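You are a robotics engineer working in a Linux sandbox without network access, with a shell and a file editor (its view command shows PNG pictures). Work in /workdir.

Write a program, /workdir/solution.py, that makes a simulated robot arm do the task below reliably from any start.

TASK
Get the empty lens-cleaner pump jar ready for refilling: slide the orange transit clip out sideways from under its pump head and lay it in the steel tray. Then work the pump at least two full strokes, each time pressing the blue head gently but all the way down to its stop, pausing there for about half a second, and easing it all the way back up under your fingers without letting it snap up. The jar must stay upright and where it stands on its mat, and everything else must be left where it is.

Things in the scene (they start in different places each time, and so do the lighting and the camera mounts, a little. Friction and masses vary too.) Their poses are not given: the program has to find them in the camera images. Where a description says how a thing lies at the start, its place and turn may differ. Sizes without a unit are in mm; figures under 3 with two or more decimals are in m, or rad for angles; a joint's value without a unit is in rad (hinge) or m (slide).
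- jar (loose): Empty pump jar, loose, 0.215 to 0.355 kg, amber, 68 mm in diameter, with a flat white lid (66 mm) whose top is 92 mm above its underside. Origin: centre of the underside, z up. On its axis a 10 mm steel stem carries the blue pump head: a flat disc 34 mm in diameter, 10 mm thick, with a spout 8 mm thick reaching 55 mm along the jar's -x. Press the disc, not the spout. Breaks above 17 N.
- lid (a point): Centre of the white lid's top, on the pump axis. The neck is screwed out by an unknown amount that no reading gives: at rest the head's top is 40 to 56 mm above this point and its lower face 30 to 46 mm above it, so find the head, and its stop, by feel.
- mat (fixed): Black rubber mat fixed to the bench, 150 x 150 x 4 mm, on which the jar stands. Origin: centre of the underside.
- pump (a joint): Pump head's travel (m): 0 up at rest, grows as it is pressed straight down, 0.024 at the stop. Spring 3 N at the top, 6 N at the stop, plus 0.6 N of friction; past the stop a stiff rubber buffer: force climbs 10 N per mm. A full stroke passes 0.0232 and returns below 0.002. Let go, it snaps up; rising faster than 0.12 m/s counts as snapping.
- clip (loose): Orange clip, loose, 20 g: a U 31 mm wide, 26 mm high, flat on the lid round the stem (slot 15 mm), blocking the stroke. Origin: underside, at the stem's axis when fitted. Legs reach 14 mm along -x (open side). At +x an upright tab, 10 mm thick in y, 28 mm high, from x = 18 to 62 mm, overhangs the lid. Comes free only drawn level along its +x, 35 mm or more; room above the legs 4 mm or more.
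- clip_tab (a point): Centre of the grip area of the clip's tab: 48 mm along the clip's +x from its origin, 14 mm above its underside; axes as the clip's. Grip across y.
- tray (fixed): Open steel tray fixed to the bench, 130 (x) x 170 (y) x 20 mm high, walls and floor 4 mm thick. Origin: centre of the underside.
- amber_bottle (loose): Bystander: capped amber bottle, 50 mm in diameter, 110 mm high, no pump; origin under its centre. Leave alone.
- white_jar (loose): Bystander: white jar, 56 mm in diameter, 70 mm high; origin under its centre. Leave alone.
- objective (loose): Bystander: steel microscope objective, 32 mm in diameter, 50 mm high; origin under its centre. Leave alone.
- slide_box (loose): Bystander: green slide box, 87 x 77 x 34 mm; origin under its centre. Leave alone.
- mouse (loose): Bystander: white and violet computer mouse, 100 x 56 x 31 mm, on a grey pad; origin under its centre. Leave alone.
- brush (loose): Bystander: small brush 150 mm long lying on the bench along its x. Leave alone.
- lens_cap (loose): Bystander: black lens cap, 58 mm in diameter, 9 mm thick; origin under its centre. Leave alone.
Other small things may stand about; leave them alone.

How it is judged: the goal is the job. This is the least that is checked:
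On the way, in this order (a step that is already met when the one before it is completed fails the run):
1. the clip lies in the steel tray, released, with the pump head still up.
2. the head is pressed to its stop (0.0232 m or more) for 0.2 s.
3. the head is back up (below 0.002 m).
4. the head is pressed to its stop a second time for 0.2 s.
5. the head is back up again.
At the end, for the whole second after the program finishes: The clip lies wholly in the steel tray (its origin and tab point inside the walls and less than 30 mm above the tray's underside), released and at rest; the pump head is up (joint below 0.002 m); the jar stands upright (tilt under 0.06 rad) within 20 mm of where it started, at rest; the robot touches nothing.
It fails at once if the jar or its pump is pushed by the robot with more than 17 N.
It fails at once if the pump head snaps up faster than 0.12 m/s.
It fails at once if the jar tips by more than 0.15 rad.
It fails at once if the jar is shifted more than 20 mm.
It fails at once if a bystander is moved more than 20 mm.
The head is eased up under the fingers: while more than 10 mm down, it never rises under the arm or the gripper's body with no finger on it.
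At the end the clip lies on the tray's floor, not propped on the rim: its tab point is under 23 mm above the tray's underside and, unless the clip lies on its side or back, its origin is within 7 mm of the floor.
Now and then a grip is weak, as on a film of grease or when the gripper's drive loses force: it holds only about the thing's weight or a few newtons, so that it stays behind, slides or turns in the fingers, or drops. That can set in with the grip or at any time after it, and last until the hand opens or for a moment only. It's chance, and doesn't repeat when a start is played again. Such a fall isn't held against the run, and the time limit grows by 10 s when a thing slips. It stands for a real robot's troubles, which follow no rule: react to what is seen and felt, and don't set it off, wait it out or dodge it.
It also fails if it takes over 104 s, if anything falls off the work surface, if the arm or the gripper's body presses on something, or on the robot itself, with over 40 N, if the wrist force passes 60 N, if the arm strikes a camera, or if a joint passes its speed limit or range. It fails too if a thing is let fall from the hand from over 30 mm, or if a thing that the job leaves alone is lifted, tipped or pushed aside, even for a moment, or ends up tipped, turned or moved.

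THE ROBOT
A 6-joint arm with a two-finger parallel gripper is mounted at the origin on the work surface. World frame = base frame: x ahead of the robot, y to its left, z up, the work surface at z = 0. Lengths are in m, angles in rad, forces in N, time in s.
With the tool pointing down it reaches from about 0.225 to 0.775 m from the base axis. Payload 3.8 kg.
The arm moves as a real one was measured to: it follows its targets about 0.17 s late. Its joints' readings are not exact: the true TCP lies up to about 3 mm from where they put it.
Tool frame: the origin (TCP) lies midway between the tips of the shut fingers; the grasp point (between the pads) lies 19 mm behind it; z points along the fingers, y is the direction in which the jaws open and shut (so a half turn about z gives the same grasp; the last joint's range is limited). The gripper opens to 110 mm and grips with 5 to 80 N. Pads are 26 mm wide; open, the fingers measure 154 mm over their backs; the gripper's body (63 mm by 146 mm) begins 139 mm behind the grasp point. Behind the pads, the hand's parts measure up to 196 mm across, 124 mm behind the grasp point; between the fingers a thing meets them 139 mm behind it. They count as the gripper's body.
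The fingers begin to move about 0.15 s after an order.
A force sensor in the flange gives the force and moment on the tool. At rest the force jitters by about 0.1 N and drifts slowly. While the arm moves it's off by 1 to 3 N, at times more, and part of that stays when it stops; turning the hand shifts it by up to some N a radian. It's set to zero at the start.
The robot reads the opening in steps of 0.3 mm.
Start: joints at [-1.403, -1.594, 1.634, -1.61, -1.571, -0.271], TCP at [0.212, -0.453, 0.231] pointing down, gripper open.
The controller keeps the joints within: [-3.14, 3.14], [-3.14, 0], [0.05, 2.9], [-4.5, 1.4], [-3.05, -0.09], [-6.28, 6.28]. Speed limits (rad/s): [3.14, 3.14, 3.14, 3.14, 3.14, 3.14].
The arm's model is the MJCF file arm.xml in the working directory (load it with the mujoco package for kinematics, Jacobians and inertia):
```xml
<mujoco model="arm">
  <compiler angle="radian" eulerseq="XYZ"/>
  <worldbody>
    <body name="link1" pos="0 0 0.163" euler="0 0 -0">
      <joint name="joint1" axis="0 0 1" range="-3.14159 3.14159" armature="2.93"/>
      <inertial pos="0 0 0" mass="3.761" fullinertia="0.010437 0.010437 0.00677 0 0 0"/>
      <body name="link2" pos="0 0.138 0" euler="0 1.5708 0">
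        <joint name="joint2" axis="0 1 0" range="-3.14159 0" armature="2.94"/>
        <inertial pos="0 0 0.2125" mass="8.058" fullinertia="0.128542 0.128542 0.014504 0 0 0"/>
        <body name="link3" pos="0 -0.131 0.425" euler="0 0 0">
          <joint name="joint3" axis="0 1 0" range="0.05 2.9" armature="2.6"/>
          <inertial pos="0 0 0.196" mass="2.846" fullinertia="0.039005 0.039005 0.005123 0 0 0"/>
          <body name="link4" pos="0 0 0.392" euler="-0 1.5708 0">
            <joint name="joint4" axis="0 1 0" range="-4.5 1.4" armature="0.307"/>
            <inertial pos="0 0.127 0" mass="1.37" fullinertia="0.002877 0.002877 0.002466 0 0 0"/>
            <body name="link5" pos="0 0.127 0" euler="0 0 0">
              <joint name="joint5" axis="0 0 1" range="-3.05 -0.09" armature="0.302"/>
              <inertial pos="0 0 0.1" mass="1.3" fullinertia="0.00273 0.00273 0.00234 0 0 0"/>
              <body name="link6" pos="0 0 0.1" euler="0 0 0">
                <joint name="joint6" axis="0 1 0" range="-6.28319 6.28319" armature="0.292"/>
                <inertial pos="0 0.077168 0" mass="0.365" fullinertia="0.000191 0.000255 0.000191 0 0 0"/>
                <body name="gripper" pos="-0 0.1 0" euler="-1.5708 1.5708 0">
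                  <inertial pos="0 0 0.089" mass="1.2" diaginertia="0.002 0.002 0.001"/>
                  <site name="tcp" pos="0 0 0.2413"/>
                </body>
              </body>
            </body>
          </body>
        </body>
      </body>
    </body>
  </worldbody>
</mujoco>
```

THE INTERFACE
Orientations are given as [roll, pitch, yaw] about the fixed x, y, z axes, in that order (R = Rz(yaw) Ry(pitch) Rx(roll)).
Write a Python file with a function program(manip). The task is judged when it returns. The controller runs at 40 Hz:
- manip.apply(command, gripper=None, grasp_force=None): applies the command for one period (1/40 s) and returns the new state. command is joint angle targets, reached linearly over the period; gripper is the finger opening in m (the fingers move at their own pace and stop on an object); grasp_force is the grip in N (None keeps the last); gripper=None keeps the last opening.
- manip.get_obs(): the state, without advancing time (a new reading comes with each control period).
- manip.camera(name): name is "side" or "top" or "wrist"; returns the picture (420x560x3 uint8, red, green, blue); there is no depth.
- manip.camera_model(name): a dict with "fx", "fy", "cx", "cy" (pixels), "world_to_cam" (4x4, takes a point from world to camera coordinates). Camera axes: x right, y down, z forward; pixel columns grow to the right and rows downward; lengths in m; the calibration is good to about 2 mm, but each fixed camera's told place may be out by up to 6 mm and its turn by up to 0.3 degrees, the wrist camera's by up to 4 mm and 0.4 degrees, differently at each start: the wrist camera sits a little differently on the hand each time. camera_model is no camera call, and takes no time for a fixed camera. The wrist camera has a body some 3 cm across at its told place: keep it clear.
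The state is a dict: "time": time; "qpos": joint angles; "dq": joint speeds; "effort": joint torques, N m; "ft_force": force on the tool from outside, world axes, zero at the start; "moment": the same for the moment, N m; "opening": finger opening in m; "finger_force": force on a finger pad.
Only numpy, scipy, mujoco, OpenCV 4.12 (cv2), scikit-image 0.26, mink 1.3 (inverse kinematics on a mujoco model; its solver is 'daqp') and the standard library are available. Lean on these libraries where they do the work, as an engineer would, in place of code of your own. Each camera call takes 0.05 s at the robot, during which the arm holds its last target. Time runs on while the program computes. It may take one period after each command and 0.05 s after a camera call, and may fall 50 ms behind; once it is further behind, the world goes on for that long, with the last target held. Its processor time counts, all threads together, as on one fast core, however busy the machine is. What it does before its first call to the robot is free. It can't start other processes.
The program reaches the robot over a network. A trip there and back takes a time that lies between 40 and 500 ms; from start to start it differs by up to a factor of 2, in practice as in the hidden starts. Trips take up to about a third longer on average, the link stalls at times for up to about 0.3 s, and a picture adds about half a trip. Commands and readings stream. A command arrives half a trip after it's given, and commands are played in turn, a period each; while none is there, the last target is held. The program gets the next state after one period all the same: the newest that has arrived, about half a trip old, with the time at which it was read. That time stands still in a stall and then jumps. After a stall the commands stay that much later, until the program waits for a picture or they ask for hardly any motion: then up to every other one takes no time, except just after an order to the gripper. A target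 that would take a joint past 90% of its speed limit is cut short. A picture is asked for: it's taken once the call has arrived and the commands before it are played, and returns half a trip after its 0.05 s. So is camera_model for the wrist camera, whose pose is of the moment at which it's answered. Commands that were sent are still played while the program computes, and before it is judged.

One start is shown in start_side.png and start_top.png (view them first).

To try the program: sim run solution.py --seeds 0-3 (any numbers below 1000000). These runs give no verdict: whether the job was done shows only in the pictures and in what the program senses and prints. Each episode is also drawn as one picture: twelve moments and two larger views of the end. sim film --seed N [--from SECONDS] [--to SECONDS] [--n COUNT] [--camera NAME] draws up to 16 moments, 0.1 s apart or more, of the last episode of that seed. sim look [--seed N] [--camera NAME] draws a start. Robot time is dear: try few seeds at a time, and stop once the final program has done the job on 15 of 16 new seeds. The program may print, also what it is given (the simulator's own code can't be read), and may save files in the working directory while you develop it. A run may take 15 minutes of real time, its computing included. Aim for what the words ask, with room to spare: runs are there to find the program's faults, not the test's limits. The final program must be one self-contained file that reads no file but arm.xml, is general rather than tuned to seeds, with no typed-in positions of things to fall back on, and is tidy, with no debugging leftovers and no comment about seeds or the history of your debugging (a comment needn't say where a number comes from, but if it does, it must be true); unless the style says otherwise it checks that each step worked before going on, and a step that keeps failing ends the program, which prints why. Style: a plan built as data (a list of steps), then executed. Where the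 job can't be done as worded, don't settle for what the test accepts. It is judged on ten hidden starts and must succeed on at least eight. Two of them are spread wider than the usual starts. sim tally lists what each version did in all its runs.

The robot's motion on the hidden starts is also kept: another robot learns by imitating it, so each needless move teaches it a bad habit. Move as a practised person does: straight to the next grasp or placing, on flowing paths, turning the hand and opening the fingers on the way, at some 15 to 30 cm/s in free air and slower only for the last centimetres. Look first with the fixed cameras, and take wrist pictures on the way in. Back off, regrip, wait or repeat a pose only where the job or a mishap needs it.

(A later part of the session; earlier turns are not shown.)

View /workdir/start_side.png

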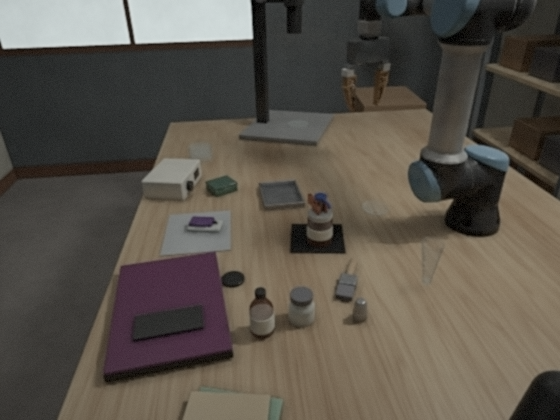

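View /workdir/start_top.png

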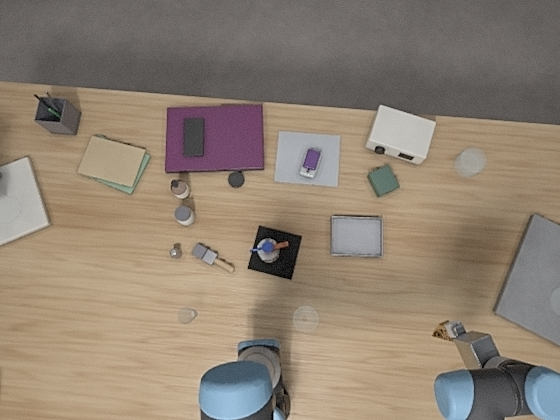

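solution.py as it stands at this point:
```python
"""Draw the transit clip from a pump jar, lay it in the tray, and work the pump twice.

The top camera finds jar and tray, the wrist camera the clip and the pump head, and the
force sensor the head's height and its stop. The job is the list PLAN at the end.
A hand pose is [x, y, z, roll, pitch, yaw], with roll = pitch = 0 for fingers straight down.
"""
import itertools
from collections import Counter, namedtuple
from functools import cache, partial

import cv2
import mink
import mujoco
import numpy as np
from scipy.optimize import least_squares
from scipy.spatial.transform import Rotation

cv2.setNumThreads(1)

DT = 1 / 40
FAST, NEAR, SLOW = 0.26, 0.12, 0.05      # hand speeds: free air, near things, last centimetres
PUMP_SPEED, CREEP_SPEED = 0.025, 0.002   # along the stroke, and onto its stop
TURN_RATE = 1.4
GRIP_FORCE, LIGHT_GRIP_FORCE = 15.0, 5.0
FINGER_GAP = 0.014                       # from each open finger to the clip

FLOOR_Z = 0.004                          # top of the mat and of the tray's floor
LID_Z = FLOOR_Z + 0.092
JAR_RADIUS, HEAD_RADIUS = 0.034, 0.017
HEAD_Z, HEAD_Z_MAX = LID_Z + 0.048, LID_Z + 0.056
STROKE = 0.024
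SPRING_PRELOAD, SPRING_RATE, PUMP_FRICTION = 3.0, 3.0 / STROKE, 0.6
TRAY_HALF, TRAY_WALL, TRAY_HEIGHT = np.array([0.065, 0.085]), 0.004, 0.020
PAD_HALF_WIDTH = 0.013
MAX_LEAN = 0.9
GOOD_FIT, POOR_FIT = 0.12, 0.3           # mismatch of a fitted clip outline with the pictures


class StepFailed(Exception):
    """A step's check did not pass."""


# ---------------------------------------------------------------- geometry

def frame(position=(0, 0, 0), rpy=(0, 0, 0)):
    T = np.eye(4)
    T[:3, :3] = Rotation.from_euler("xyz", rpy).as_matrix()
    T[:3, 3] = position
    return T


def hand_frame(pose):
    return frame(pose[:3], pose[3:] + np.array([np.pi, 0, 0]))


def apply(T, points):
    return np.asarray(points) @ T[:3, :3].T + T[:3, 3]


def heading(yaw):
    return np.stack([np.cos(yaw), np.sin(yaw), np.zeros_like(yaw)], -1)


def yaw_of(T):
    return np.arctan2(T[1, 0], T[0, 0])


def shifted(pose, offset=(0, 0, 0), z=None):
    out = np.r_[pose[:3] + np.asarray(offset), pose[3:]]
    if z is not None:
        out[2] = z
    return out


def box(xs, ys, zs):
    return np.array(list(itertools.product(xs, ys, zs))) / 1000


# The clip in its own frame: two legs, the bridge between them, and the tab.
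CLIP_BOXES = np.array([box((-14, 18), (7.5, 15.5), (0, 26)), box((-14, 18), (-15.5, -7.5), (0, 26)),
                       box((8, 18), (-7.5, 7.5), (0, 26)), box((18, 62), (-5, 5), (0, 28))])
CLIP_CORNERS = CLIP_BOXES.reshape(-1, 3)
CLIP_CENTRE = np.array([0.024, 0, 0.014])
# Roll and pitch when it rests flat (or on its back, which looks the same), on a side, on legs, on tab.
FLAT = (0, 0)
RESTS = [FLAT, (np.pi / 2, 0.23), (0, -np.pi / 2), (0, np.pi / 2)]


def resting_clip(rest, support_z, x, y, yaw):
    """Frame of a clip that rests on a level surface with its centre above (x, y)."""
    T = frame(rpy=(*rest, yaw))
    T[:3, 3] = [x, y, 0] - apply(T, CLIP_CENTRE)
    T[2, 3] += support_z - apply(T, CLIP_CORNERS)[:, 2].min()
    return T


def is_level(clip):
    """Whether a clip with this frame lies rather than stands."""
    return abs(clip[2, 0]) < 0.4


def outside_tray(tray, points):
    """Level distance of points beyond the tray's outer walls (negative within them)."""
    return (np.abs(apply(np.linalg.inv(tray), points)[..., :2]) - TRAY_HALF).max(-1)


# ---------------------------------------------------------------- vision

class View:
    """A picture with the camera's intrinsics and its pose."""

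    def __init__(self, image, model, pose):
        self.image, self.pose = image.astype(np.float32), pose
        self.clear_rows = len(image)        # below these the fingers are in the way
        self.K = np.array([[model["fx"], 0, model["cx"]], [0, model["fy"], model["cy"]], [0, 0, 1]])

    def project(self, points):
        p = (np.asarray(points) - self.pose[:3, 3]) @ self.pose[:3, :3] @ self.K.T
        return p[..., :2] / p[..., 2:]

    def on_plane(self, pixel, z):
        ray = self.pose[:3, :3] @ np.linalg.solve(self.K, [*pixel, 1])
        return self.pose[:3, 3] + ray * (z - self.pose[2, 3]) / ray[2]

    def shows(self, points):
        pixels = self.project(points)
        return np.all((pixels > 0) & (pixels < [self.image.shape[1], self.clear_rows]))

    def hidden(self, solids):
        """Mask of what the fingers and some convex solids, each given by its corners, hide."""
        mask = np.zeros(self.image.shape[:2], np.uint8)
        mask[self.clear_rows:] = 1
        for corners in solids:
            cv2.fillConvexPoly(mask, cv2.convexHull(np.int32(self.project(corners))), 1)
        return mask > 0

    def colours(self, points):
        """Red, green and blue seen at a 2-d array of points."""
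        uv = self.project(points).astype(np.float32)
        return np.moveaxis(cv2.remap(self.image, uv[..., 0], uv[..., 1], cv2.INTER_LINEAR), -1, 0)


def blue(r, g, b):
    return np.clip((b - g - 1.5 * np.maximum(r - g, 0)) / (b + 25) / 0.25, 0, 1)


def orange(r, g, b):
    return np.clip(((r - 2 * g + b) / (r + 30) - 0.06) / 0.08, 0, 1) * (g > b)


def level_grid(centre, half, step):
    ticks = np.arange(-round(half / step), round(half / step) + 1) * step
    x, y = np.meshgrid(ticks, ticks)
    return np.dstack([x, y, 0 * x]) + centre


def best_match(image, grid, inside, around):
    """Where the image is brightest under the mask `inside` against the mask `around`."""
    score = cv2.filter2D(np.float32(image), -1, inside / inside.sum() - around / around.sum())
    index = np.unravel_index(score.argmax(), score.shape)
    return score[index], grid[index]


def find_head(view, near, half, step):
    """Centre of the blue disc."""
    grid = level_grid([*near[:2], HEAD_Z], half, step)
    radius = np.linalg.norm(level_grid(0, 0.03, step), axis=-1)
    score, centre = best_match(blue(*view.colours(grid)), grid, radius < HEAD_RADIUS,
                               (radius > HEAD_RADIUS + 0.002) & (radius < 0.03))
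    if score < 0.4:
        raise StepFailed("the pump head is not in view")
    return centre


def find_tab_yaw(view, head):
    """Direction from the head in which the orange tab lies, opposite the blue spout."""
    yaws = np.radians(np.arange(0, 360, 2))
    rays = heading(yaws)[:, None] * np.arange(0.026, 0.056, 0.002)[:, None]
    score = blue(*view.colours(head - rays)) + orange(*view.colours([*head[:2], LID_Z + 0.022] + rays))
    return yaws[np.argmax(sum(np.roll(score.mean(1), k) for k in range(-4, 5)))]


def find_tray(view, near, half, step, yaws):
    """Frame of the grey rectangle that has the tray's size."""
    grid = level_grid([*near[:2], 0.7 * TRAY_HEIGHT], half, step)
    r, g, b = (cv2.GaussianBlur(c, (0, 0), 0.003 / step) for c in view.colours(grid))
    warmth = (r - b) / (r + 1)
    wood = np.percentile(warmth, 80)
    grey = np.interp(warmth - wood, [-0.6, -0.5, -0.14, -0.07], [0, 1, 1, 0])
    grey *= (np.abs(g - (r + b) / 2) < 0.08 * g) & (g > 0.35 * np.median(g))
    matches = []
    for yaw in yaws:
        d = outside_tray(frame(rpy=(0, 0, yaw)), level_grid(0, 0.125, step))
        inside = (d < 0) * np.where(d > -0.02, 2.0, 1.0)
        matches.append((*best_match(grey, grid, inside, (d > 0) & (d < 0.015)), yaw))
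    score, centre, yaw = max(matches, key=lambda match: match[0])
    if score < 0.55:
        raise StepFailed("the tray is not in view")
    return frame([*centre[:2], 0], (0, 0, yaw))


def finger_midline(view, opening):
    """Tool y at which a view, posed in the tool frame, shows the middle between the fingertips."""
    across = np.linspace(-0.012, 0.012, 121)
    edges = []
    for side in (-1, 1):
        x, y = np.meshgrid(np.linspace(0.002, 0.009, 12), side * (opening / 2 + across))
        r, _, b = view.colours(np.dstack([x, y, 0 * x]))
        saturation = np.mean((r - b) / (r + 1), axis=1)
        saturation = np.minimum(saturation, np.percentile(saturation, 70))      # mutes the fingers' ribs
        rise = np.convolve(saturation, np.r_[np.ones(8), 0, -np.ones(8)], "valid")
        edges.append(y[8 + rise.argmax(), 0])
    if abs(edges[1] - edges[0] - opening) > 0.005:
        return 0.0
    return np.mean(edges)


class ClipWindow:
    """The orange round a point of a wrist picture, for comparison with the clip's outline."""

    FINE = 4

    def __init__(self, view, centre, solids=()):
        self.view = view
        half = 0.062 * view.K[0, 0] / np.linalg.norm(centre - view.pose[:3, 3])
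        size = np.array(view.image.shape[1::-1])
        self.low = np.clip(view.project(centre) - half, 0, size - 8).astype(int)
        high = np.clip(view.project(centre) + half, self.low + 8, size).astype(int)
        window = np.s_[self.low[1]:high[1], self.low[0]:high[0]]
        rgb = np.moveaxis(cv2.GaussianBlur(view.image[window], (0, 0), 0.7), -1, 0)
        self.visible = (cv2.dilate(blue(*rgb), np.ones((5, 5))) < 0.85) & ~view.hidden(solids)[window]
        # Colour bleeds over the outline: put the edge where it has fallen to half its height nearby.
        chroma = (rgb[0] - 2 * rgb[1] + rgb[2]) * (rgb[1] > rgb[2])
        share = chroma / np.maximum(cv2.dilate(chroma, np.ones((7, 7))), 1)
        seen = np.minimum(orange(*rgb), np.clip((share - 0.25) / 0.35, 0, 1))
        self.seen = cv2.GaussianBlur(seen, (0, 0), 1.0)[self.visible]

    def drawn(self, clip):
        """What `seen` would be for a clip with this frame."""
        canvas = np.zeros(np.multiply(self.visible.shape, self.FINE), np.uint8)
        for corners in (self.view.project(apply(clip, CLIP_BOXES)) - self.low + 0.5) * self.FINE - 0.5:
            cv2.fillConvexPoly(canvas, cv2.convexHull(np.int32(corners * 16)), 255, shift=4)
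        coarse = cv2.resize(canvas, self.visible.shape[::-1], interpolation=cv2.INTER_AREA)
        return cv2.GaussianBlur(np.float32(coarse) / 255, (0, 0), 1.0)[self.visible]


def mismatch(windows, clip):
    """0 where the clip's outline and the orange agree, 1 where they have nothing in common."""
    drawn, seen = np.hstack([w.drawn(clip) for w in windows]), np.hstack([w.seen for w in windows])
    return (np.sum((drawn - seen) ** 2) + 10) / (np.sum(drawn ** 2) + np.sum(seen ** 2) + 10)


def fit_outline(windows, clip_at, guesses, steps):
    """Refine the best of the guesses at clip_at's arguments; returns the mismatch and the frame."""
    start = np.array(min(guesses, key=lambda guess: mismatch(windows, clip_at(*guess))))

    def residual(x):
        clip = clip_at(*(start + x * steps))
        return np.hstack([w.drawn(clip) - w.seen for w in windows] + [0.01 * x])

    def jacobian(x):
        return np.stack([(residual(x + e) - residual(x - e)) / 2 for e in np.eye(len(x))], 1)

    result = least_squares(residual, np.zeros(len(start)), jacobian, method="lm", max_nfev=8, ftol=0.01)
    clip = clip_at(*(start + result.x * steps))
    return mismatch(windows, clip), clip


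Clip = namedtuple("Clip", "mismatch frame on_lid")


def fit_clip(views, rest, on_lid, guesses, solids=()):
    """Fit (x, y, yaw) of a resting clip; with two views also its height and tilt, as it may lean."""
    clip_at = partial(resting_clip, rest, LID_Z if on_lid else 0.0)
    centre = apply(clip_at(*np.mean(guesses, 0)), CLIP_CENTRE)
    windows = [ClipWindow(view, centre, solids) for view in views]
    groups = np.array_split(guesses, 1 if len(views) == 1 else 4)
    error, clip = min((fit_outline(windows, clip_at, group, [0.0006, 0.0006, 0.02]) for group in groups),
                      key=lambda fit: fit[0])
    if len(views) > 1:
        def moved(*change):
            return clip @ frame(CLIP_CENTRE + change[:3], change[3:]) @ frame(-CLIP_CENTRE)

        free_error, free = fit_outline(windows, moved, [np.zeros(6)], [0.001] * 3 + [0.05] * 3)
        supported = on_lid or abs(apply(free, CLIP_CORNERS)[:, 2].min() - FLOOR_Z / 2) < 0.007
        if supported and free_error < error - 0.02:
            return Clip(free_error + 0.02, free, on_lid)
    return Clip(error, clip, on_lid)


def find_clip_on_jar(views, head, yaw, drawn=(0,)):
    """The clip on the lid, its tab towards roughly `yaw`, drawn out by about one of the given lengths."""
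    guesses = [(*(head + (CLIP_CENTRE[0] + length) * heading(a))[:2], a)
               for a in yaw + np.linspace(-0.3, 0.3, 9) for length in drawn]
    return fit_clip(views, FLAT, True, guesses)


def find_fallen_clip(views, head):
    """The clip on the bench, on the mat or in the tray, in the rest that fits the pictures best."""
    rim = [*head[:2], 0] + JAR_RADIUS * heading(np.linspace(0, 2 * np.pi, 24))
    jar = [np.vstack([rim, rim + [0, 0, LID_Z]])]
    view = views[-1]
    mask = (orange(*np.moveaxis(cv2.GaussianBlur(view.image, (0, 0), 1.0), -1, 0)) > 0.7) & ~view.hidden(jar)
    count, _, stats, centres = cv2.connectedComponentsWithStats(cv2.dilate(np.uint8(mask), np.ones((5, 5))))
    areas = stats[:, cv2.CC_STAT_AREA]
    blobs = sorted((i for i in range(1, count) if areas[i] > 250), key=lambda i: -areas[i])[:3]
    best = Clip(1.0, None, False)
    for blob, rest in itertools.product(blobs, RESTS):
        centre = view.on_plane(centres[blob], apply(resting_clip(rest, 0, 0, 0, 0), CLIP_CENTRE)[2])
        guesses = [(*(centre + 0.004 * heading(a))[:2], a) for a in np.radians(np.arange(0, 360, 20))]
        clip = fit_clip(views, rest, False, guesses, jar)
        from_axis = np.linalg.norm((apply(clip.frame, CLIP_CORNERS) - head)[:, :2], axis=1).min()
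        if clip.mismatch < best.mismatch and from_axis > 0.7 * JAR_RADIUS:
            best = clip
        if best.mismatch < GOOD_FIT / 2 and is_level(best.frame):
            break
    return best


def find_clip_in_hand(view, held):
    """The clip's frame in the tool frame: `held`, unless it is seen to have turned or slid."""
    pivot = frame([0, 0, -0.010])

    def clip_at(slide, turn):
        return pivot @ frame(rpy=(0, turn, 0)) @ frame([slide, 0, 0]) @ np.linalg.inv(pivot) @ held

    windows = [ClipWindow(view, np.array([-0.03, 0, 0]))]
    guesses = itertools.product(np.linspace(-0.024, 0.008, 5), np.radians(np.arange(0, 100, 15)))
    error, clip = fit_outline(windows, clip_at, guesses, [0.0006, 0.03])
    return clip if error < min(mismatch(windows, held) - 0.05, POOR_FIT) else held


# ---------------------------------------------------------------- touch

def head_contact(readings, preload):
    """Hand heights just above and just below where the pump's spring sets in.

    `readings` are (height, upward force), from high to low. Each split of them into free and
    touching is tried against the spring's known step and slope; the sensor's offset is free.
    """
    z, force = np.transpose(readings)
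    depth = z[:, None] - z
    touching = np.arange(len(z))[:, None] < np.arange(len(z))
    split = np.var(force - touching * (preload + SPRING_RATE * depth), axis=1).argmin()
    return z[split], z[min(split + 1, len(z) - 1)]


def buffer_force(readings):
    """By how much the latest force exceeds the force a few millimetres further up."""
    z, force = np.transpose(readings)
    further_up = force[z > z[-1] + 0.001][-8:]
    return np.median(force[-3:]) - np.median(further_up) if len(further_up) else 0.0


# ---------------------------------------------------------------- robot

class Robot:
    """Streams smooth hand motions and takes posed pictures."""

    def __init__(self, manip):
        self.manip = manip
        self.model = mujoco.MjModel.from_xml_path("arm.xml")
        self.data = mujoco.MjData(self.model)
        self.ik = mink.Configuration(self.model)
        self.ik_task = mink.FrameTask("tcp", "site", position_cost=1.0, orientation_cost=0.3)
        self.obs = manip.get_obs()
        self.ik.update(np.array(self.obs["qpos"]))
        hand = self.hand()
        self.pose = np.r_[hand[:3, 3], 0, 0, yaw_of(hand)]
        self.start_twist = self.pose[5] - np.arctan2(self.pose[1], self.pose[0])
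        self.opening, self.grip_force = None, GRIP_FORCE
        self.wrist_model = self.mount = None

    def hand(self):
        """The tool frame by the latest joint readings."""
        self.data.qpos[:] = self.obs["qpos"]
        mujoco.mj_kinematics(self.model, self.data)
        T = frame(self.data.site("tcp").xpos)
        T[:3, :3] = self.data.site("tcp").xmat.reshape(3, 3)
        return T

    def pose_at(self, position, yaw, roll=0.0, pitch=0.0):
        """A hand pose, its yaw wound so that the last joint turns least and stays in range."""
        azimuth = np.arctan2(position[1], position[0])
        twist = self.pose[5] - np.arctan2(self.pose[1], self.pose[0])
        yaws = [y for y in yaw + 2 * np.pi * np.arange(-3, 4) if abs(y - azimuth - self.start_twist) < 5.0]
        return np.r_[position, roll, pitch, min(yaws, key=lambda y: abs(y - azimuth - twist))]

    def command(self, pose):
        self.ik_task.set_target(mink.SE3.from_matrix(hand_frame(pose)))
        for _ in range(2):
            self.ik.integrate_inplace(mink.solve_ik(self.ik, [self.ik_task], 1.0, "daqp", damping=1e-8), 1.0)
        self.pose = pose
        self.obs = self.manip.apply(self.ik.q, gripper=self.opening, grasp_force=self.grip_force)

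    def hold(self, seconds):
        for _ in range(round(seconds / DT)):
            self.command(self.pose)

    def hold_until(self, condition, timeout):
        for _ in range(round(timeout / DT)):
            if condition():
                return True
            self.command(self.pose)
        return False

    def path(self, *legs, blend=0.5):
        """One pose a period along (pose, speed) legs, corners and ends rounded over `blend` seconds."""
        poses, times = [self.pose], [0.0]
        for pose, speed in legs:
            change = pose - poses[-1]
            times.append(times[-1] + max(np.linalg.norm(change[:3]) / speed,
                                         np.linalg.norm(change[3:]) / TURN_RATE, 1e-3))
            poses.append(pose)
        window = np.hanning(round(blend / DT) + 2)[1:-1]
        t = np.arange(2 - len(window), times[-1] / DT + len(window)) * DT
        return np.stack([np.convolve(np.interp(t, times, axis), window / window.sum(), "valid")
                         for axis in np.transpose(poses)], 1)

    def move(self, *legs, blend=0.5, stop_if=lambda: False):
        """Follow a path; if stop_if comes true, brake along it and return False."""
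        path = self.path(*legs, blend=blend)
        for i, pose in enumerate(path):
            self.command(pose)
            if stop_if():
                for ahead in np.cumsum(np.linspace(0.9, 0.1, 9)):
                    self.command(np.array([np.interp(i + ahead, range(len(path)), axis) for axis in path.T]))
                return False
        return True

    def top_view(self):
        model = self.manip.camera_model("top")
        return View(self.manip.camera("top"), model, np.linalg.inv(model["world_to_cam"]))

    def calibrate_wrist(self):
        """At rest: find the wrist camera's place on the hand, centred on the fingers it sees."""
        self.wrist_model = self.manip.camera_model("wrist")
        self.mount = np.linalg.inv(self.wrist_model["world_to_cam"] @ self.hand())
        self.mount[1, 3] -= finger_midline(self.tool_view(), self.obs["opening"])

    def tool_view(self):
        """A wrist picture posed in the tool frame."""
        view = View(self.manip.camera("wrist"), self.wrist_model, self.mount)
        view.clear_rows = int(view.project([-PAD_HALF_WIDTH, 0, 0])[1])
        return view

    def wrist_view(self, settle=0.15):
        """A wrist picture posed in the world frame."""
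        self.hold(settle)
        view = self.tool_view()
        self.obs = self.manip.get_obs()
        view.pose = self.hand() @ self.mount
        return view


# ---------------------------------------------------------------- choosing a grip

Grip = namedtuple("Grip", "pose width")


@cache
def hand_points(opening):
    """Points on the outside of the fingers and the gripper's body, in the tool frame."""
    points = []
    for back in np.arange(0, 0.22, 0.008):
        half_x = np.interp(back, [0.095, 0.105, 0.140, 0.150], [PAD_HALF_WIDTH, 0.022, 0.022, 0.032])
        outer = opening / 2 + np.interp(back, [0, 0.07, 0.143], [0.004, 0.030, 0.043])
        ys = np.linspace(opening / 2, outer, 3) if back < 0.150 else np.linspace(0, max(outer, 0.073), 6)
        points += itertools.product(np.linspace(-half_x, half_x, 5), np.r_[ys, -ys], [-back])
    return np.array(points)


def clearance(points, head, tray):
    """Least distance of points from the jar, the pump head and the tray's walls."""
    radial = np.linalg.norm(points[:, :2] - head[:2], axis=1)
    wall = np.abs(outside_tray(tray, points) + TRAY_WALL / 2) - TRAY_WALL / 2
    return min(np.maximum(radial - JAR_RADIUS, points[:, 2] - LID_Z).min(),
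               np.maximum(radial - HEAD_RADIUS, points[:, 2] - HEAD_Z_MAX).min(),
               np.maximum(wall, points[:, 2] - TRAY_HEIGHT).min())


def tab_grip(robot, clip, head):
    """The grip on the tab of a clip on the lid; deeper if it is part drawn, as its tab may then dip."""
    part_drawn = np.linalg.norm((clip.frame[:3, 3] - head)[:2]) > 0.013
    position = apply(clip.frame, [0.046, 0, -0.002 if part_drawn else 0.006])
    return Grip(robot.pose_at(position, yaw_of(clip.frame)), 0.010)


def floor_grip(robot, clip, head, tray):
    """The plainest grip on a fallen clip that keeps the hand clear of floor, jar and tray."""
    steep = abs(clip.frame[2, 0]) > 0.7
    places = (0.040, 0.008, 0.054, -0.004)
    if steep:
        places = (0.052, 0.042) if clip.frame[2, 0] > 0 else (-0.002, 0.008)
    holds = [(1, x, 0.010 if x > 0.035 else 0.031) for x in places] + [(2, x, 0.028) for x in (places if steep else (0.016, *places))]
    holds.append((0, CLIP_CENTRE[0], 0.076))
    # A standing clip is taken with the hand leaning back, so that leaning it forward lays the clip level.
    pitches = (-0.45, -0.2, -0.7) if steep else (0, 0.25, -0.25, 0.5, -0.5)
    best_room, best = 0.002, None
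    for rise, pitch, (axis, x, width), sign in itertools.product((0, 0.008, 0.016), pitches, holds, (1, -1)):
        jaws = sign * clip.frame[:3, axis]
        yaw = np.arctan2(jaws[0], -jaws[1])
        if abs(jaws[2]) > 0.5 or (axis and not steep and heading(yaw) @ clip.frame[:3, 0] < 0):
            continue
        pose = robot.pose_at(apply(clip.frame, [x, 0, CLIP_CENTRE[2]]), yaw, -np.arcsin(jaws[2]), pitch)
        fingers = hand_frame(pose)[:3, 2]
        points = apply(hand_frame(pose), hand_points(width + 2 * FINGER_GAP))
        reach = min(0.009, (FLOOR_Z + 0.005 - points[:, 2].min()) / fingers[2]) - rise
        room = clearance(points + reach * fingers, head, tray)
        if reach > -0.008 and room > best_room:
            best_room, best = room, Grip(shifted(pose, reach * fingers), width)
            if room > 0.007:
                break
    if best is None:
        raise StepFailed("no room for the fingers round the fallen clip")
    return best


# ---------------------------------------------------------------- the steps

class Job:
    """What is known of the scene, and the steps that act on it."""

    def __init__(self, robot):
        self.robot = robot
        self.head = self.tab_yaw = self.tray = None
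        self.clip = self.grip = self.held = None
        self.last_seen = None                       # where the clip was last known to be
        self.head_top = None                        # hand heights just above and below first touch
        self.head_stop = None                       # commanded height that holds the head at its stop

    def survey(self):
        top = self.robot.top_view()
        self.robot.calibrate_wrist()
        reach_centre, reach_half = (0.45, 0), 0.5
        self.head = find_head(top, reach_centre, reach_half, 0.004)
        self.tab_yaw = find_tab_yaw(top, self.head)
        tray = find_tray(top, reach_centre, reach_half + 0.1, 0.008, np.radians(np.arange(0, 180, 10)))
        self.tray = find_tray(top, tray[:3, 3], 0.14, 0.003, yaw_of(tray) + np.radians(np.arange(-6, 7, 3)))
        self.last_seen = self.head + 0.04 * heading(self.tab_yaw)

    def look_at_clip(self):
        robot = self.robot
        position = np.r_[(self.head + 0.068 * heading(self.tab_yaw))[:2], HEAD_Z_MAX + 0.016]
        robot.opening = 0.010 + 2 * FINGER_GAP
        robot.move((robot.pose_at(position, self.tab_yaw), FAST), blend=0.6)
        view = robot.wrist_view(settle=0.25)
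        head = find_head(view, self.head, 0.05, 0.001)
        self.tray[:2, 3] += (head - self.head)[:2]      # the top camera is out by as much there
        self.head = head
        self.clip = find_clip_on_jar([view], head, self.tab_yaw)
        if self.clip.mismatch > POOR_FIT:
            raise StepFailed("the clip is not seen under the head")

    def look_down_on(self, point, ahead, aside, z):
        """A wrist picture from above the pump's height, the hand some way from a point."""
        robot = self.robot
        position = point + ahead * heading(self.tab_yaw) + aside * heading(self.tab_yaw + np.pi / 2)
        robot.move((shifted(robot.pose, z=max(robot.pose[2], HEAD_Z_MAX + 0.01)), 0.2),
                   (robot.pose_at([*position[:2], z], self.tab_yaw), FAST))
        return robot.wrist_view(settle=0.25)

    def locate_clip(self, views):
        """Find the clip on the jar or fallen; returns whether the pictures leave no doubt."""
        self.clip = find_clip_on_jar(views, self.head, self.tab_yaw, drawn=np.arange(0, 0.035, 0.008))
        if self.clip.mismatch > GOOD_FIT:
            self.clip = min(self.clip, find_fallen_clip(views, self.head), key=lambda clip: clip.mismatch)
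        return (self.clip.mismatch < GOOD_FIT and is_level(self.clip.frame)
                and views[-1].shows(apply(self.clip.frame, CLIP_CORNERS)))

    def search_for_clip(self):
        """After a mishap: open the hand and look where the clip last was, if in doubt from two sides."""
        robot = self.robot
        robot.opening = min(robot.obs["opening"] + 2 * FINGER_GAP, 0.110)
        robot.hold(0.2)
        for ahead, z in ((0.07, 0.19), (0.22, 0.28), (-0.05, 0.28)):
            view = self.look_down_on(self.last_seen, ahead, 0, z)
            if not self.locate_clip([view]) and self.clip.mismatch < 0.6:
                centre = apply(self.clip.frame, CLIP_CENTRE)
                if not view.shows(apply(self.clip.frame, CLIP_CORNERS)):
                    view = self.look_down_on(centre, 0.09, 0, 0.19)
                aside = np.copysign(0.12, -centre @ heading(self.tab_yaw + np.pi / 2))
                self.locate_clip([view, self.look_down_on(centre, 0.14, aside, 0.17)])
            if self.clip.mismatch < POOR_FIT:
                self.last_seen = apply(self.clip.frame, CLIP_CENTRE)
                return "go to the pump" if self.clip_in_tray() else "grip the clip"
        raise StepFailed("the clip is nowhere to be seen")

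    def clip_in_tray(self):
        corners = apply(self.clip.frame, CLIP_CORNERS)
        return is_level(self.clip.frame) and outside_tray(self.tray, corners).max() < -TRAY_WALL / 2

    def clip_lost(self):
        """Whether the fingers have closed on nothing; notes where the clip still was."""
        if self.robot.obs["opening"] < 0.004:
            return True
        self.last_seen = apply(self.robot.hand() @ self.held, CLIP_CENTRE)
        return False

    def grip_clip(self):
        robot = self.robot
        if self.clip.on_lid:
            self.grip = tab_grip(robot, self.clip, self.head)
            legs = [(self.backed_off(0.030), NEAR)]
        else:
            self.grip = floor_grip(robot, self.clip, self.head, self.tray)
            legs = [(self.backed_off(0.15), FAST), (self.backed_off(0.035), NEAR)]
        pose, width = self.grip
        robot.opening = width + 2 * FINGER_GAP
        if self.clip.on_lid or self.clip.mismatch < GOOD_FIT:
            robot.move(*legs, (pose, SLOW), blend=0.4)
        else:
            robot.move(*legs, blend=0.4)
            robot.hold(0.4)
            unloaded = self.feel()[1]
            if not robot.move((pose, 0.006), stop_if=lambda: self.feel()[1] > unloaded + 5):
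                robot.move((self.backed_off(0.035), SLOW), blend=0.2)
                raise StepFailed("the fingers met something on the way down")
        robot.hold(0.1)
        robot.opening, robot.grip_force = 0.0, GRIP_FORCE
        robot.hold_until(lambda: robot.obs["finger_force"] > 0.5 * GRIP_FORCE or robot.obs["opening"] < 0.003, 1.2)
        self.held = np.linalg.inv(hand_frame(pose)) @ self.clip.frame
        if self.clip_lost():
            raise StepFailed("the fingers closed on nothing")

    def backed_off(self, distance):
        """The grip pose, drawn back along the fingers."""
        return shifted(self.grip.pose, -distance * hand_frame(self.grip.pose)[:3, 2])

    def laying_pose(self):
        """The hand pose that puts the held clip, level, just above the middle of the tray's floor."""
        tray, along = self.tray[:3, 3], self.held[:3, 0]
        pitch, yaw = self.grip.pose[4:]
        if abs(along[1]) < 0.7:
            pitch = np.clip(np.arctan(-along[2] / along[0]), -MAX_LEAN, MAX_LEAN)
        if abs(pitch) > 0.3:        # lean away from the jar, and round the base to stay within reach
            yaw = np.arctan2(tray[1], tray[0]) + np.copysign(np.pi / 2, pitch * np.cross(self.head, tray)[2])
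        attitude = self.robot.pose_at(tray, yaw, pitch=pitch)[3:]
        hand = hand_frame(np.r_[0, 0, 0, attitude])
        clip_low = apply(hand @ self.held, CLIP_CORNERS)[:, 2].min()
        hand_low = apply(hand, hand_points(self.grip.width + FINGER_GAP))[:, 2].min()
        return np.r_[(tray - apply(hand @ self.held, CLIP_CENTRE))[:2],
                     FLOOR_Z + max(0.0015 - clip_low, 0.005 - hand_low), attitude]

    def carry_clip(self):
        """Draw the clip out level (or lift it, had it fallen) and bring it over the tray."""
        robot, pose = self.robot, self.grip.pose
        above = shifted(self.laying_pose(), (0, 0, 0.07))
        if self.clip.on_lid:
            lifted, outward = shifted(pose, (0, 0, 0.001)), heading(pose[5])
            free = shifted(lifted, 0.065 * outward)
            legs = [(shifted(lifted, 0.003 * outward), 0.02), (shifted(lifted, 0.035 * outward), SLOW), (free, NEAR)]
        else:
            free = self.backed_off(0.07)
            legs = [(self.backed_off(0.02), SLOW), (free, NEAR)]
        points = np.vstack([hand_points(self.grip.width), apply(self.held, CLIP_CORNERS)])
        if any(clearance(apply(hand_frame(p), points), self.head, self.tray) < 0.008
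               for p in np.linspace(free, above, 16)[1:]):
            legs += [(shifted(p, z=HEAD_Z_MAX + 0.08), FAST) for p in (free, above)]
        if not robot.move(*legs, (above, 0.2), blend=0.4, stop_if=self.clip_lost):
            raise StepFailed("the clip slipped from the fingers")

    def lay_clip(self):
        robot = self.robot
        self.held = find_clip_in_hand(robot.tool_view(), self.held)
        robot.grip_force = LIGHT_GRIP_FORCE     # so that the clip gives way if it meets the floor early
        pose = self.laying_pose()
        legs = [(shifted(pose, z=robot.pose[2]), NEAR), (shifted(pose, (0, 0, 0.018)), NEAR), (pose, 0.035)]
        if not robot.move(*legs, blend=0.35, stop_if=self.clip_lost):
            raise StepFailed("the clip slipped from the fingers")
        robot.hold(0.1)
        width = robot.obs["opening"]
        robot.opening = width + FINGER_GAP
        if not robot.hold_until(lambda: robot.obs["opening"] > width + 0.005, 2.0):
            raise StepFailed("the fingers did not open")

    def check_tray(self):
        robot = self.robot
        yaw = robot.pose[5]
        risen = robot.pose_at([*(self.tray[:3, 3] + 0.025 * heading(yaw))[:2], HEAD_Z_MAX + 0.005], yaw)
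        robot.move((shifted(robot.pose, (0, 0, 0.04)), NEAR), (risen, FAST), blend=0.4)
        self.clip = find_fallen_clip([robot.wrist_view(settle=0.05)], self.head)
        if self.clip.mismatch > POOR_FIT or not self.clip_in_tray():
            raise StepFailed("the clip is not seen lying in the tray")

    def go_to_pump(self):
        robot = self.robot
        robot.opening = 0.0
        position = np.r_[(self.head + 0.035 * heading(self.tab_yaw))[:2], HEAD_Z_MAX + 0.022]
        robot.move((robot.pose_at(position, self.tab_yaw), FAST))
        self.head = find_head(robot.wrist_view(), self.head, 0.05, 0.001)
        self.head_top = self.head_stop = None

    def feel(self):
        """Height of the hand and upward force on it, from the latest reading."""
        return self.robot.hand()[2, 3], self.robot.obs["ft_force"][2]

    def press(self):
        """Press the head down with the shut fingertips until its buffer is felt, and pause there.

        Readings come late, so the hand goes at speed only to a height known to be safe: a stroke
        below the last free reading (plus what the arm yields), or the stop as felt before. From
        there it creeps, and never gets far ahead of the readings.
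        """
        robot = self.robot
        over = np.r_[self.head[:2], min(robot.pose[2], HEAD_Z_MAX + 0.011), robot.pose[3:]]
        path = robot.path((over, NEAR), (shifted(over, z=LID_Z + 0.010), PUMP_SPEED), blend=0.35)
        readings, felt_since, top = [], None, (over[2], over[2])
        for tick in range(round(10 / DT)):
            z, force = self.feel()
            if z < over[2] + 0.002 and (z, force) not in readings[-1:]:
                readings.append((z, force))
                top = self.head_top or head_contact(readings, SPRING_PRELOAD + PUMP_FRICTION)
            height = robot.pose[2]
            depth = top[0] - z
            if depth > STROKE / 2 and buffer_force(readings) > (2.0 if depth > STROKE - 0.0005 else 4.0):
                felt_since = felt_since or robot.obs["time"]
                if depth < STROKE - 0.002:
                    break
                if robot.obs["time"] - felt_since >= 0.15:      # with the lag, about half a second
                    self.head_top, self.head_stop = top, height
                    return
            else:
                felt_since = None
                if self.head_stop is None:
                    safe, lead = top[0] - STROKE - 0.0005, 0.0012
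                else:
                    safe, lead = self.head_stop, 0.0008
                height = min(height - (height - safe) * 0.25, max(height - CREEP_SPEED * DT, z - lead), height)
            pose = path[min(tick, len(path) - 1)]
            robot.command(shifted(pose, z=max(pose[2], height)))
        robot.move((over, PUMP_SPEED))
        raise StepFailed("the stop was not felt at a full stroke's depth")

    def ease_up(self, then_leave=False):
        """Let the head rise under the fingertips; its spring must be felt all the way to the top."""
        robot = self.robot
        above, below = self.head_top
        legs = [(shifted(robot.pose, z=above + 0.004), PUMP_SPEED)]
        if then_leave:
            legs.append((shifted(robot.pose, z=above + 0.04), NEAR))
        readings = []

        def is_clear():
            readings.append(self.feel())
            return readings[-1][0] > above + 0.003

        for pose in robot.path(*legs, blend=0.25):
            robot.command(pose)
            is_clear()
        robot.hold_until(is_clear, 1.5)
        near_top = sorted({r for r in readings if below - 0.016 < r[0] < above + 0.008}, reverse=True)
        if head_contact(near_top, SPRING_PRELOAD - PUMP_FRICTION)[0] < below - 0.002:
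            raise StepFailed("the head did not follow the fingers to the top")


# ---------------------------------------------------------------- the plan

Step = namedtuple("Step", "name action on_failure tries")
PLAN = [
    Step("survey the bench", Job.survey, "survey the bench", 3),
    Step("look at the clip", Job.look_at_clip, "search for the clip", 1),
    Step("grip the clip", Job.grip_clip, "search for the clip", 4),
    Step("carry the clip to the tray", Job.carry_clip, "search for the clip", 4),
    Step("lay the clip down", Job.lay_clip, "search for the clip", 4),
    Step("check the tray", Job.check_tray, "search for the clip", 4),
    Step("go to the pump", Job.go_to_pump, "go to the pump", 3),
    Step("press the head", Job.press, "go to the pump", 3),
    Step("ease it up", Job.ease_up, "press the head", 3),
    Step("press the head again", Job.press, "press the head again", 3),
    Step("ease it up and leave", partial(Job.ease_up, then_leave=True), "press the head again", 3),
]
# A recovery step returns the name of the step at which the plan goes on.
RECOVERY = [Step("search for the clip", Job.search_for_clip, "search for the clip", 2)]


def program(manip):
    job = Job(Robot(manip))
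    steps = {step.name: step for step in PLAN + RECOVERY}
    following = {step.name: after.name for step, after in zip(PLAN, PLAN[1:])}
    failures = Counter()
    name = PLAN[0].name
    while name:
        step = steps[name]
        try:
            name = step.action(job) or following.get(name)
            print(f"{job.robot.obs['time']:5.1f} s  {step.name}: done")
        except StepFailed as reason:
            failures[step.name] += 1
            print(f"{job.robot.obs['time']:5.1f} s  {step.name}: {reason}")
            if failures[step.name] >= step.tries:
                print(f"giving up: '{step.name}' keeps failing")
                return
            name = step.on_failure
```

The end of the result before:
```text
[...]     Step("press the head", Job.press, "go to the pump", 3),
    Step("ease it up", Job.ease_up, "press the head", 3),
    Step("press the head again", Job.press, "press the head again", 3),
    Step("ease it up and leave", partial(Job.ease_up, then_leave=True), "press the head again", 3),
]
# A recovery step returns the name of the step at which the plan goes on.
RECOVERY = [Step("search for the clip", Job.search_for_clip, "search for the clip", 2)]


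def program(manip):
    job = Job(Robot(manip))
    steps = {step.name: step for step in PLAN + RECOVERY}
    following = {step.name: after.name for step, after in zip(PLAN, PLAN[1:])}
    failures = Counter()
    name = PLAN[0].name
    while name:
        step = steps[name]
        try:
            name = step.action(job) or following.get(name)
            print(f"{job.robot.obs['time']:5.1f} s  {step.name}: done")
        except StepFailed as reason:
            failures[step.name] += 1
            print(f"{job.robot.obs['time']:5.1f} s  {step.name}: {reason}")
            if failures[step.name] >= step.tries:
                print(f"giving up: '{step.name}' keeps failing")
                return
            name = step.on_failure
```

```bash
cd /workdir; python - <<'E'
s=open('solution.py').read()
def rep(a,b):
    global s
    assert s.count(a)==1,(s.count(a),a)
    s=s.replace(a,b)
rep("""    warmth = (r - b) / (r + 1)
    wood = np.percentile(warmth, 80)
    grey = np.interp(warmth - wood, [-0.6, -0.5, -0.14, -0.07], [0, 1, 1, 0])
""","    grey = np.interp((r - b) / (r + 1), [-0.35, -0.25, 0.12, 0.2], [0, 1, 1, 0])\n")
rep("if score < 0.55:","if score < 0.5:")
rep('''    places = (0.040, 0.008, 0.054, -0.004)
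    if steep:
        places = (0.052, 0.042) if clip.frame[2, 0] > 0 else (-0.002, 0.008)
    holds = [(1, x, 0.010 if x > 0.035 else 0.031) for x in places] + [(2, x, 0.028) for x in (places if steep else (0.016, *places))]
    holds.append((0, CLIP_CENTRE[0], 0.076))
''','''    if steep:
        across_y = across_z = (0.052, 0.042) if clip.frame[2, 0] > 0 else (-0.002, 0.008)
    else:
        across_y, across_z = (0.040, 0.008, 0.054, -0.004), (0.016, 0.040, 0.054, -0.004)
    # A hold: the clip's axis along which the jaws close, the place along the clip, the width there.
    holds = ([(1, x, 0.010 if x > 0.035 else 0.031) for x in across_y] + [(2, x, 0.028) for x in across_z]
             + [(0, CLIP_CENTRE[0], 0.076)])
''')
rep('Job.look_at_clip, "search for the clip", 1','Job.look_at_clip, "search for the clip", 2')
rep("if depth > STROKE / 2 and buffer","if top[1] - z > STROKE / 3 and buffer")
rep("self.head_stop, 0.0008","self.head_stop, 0.0010")
open('solution.py','w').write(s)
E
cat solution.py dev/wrap.py > dev/run.py; for s in 145 103 119 143; do sim run dev/run.py --seeds $s > dev/o_$s.txt & done; wait; cat dev/o_*.txt | grep -v "survey\|drawn"
```

```text
seed 103: ran (27.22 s, 0.05 s of it while the program computed)
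  peaks (forces smoothed over 0.04 s; joint_speed as a share of its limit): {'wrist_N': 11.44, 'joint_speed': 0.3}
  printed:
            clip 0.086 True up [0. 0. 1.] [0.4917 0.1225 0.11  ] -0.811 tray [ 0.604 -0.318]
            head [0.475 0.141 0.144]
      4.5 s  look at the clip: done
            grip [0.507 0.107 0.102 0.    0.    5.472] 0.01 0.008694
      6.4 s  grip the clip: done
      9.8 s  carry the clip to the tray: done
            held x [ 1.  0. -0.] [-0.046  0.     0.006] pose [ 0.619 -0.334  0.012  0.     0.     5.472]
     12.0 s  lay the clip down: done
            clip 0.069 False up [0. 0. 1.] [ 0.6056 -0.3187  0.014 ] -0.804 tray [ 0.604 -0.318]
     13.6 s  check the tray: done
            head [0.474 0.141 0.144]
     16.4 s  go to the pump: done
            top [0.1479 0.1473] stop 0.1216 now [ 0.1225 10.301 ]
     20.2 s  press the head: done
     21.9 s  ease it up: done
            top [0.1479 0.1473] stop 0.1216 now [ 0.1224 10.7553]
     23.9 s  press the head again: done
     25.7 s  ease it up and leave: done
    rec 604_318
1 run
seed 119: ran (24.92 s)
  peaks (forces smoothed over 0.04 s; joint_speed as a share of its limit): {'wrist_N': 9.96, 'joint_speed': 0.19}
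  printed:
            clip 0.042 True up [0. 0. 1.] [0.5555 0.0263 0.11  ] -2.135 tray [ 0.536 -0.26 ]
            head [0.568 0.048 0.144]
      3.9 s  look at the clip: done
            grip [0.544 0.008 0.102 0.    0.    4.148] 0.01 0.008694
      5.7 s  grip the clip: done
      8.3 s  carry the clip to the tray: done
            held x [1. 0. 0.] [-0.046  0.     0.006] pose [ 0.524 -0.279  0.012  0.    -0.     4.148]
     10.3 s  lay the clip down: done
            clip 0.043 False up [0. 0. 1.] [ 0.5351 -0.2632  0.014 ] -2.141 tray [ 0.536 -0.26 ]
     11.7 s  check the tray: done
            head [0.568 0.048 0.144]
     13.8 s  go to the pump: done
            top [0.1447 0.1442] stop 0.1177 now [ 0.1187 10.0012]
     17.9 s  press the head: done
     19.7 s  ease it up: done
            top [0.1447 0.1442] stop 0.1177 now [0.1188 9.6774]
     21.7 s  press the head again: done
     23.4 s  ease it up and leave: done
    rec 536_260
1 run
seed 143: ran (26.82 s)
  peaks (forces smoothed over 0.04 s; joint_speed as a share of its limit): {'wrist_N': 10.94, 'joint_speed': 0.24}
  printed:
            clip 0.035 True up [0. 0. 1.] [0.4307 0.168  0.11  ] -1.669 tray [ 0.617 -0.303]
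            head [0.432 0.193 0.144]
      4.2 s  look at the clip: done
            grip [0.428 0.146 0.102 0.    0.    4.614] 0.01 0.008694
      6.1 s  grip the clip: done
      9.8 s  carry the clip to the tray: done
            held x [ 1.  0. -0.] [-0.046  0.     0.006] pose [ 0.615 -0.325  0.012  0.     0.     4.614]
     11.9 s  lay the clip down: done
            clip 0.024 False up [0. 0. 1.] [ 0.6169 -0.304   0.014 ] -1.663 tray [ 0.617 -0.303]
     13.3 s  check the tray: done
            head [0.431 0.195 0.144]
     16.3 s  go to the pump: done
            top [0.1436 0.1431] stop 0.1178 now [ 0.1186 10.1637]
     19.9 s  press the head: done
     21.6 s  ease it up: done
            top [0.1436 0.1431] stop 0.1178 now [ 0.1185 10.2777]
     23.6 s  press the head again: done
     25.3 s  ease it up and leave: done
    rec 617_303
1 run
seed 145: ran (25.26 s)
  peaks (forces smoothed over 0.04 s; joint_speed as a share of its limit): {'wrist_N': 11.49, 'joint_speed': 0.31}
  printed:
            clip 0.025 True up [0. 0. 1.] [ 0.4665 -0.0791  0.11  ] -1.667 tray [ 0.495 -0.336]
            head [ 0.468 -0.053  0.144]
      4.0 s  look at the clip: done
            grip [ 0.464 -0.101  0.102  0.     0.     4.616] 0.01 0.009016
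      5.9 s  grip the clip: done
      8.3 s  carry the clip to the tray: done
            held x [ 1. -0. -0.] [-0.046  0.     0.006] pose [ 0.493 -0.358  0.012  0.     0.     4.616]
     10.8 s  lay the clip down: done
            clip 0.015 False up [0. 0. 1.] [ 0.4948 -0.3378  0.014 ] -1.663 tray [ 0.495 -0.336]
     12.4 s  check the tray: done
            head [ 0.467 -0.052  0.144]
     14.4 s  go to the pump: done
            top [0.1407 0.1401] stop 0.1147 now [ 0.1156 10.0356]
     18.2 s  press the head: done
     19.9 s  ease it up: done
            top [0.1407 0.1401] stop 0.1147 now [ 0.1154 10.7601]
     22.0 s  press the head again: done
     23.7 s  ease it up and leave: done
    rec 495_336
1 run
```

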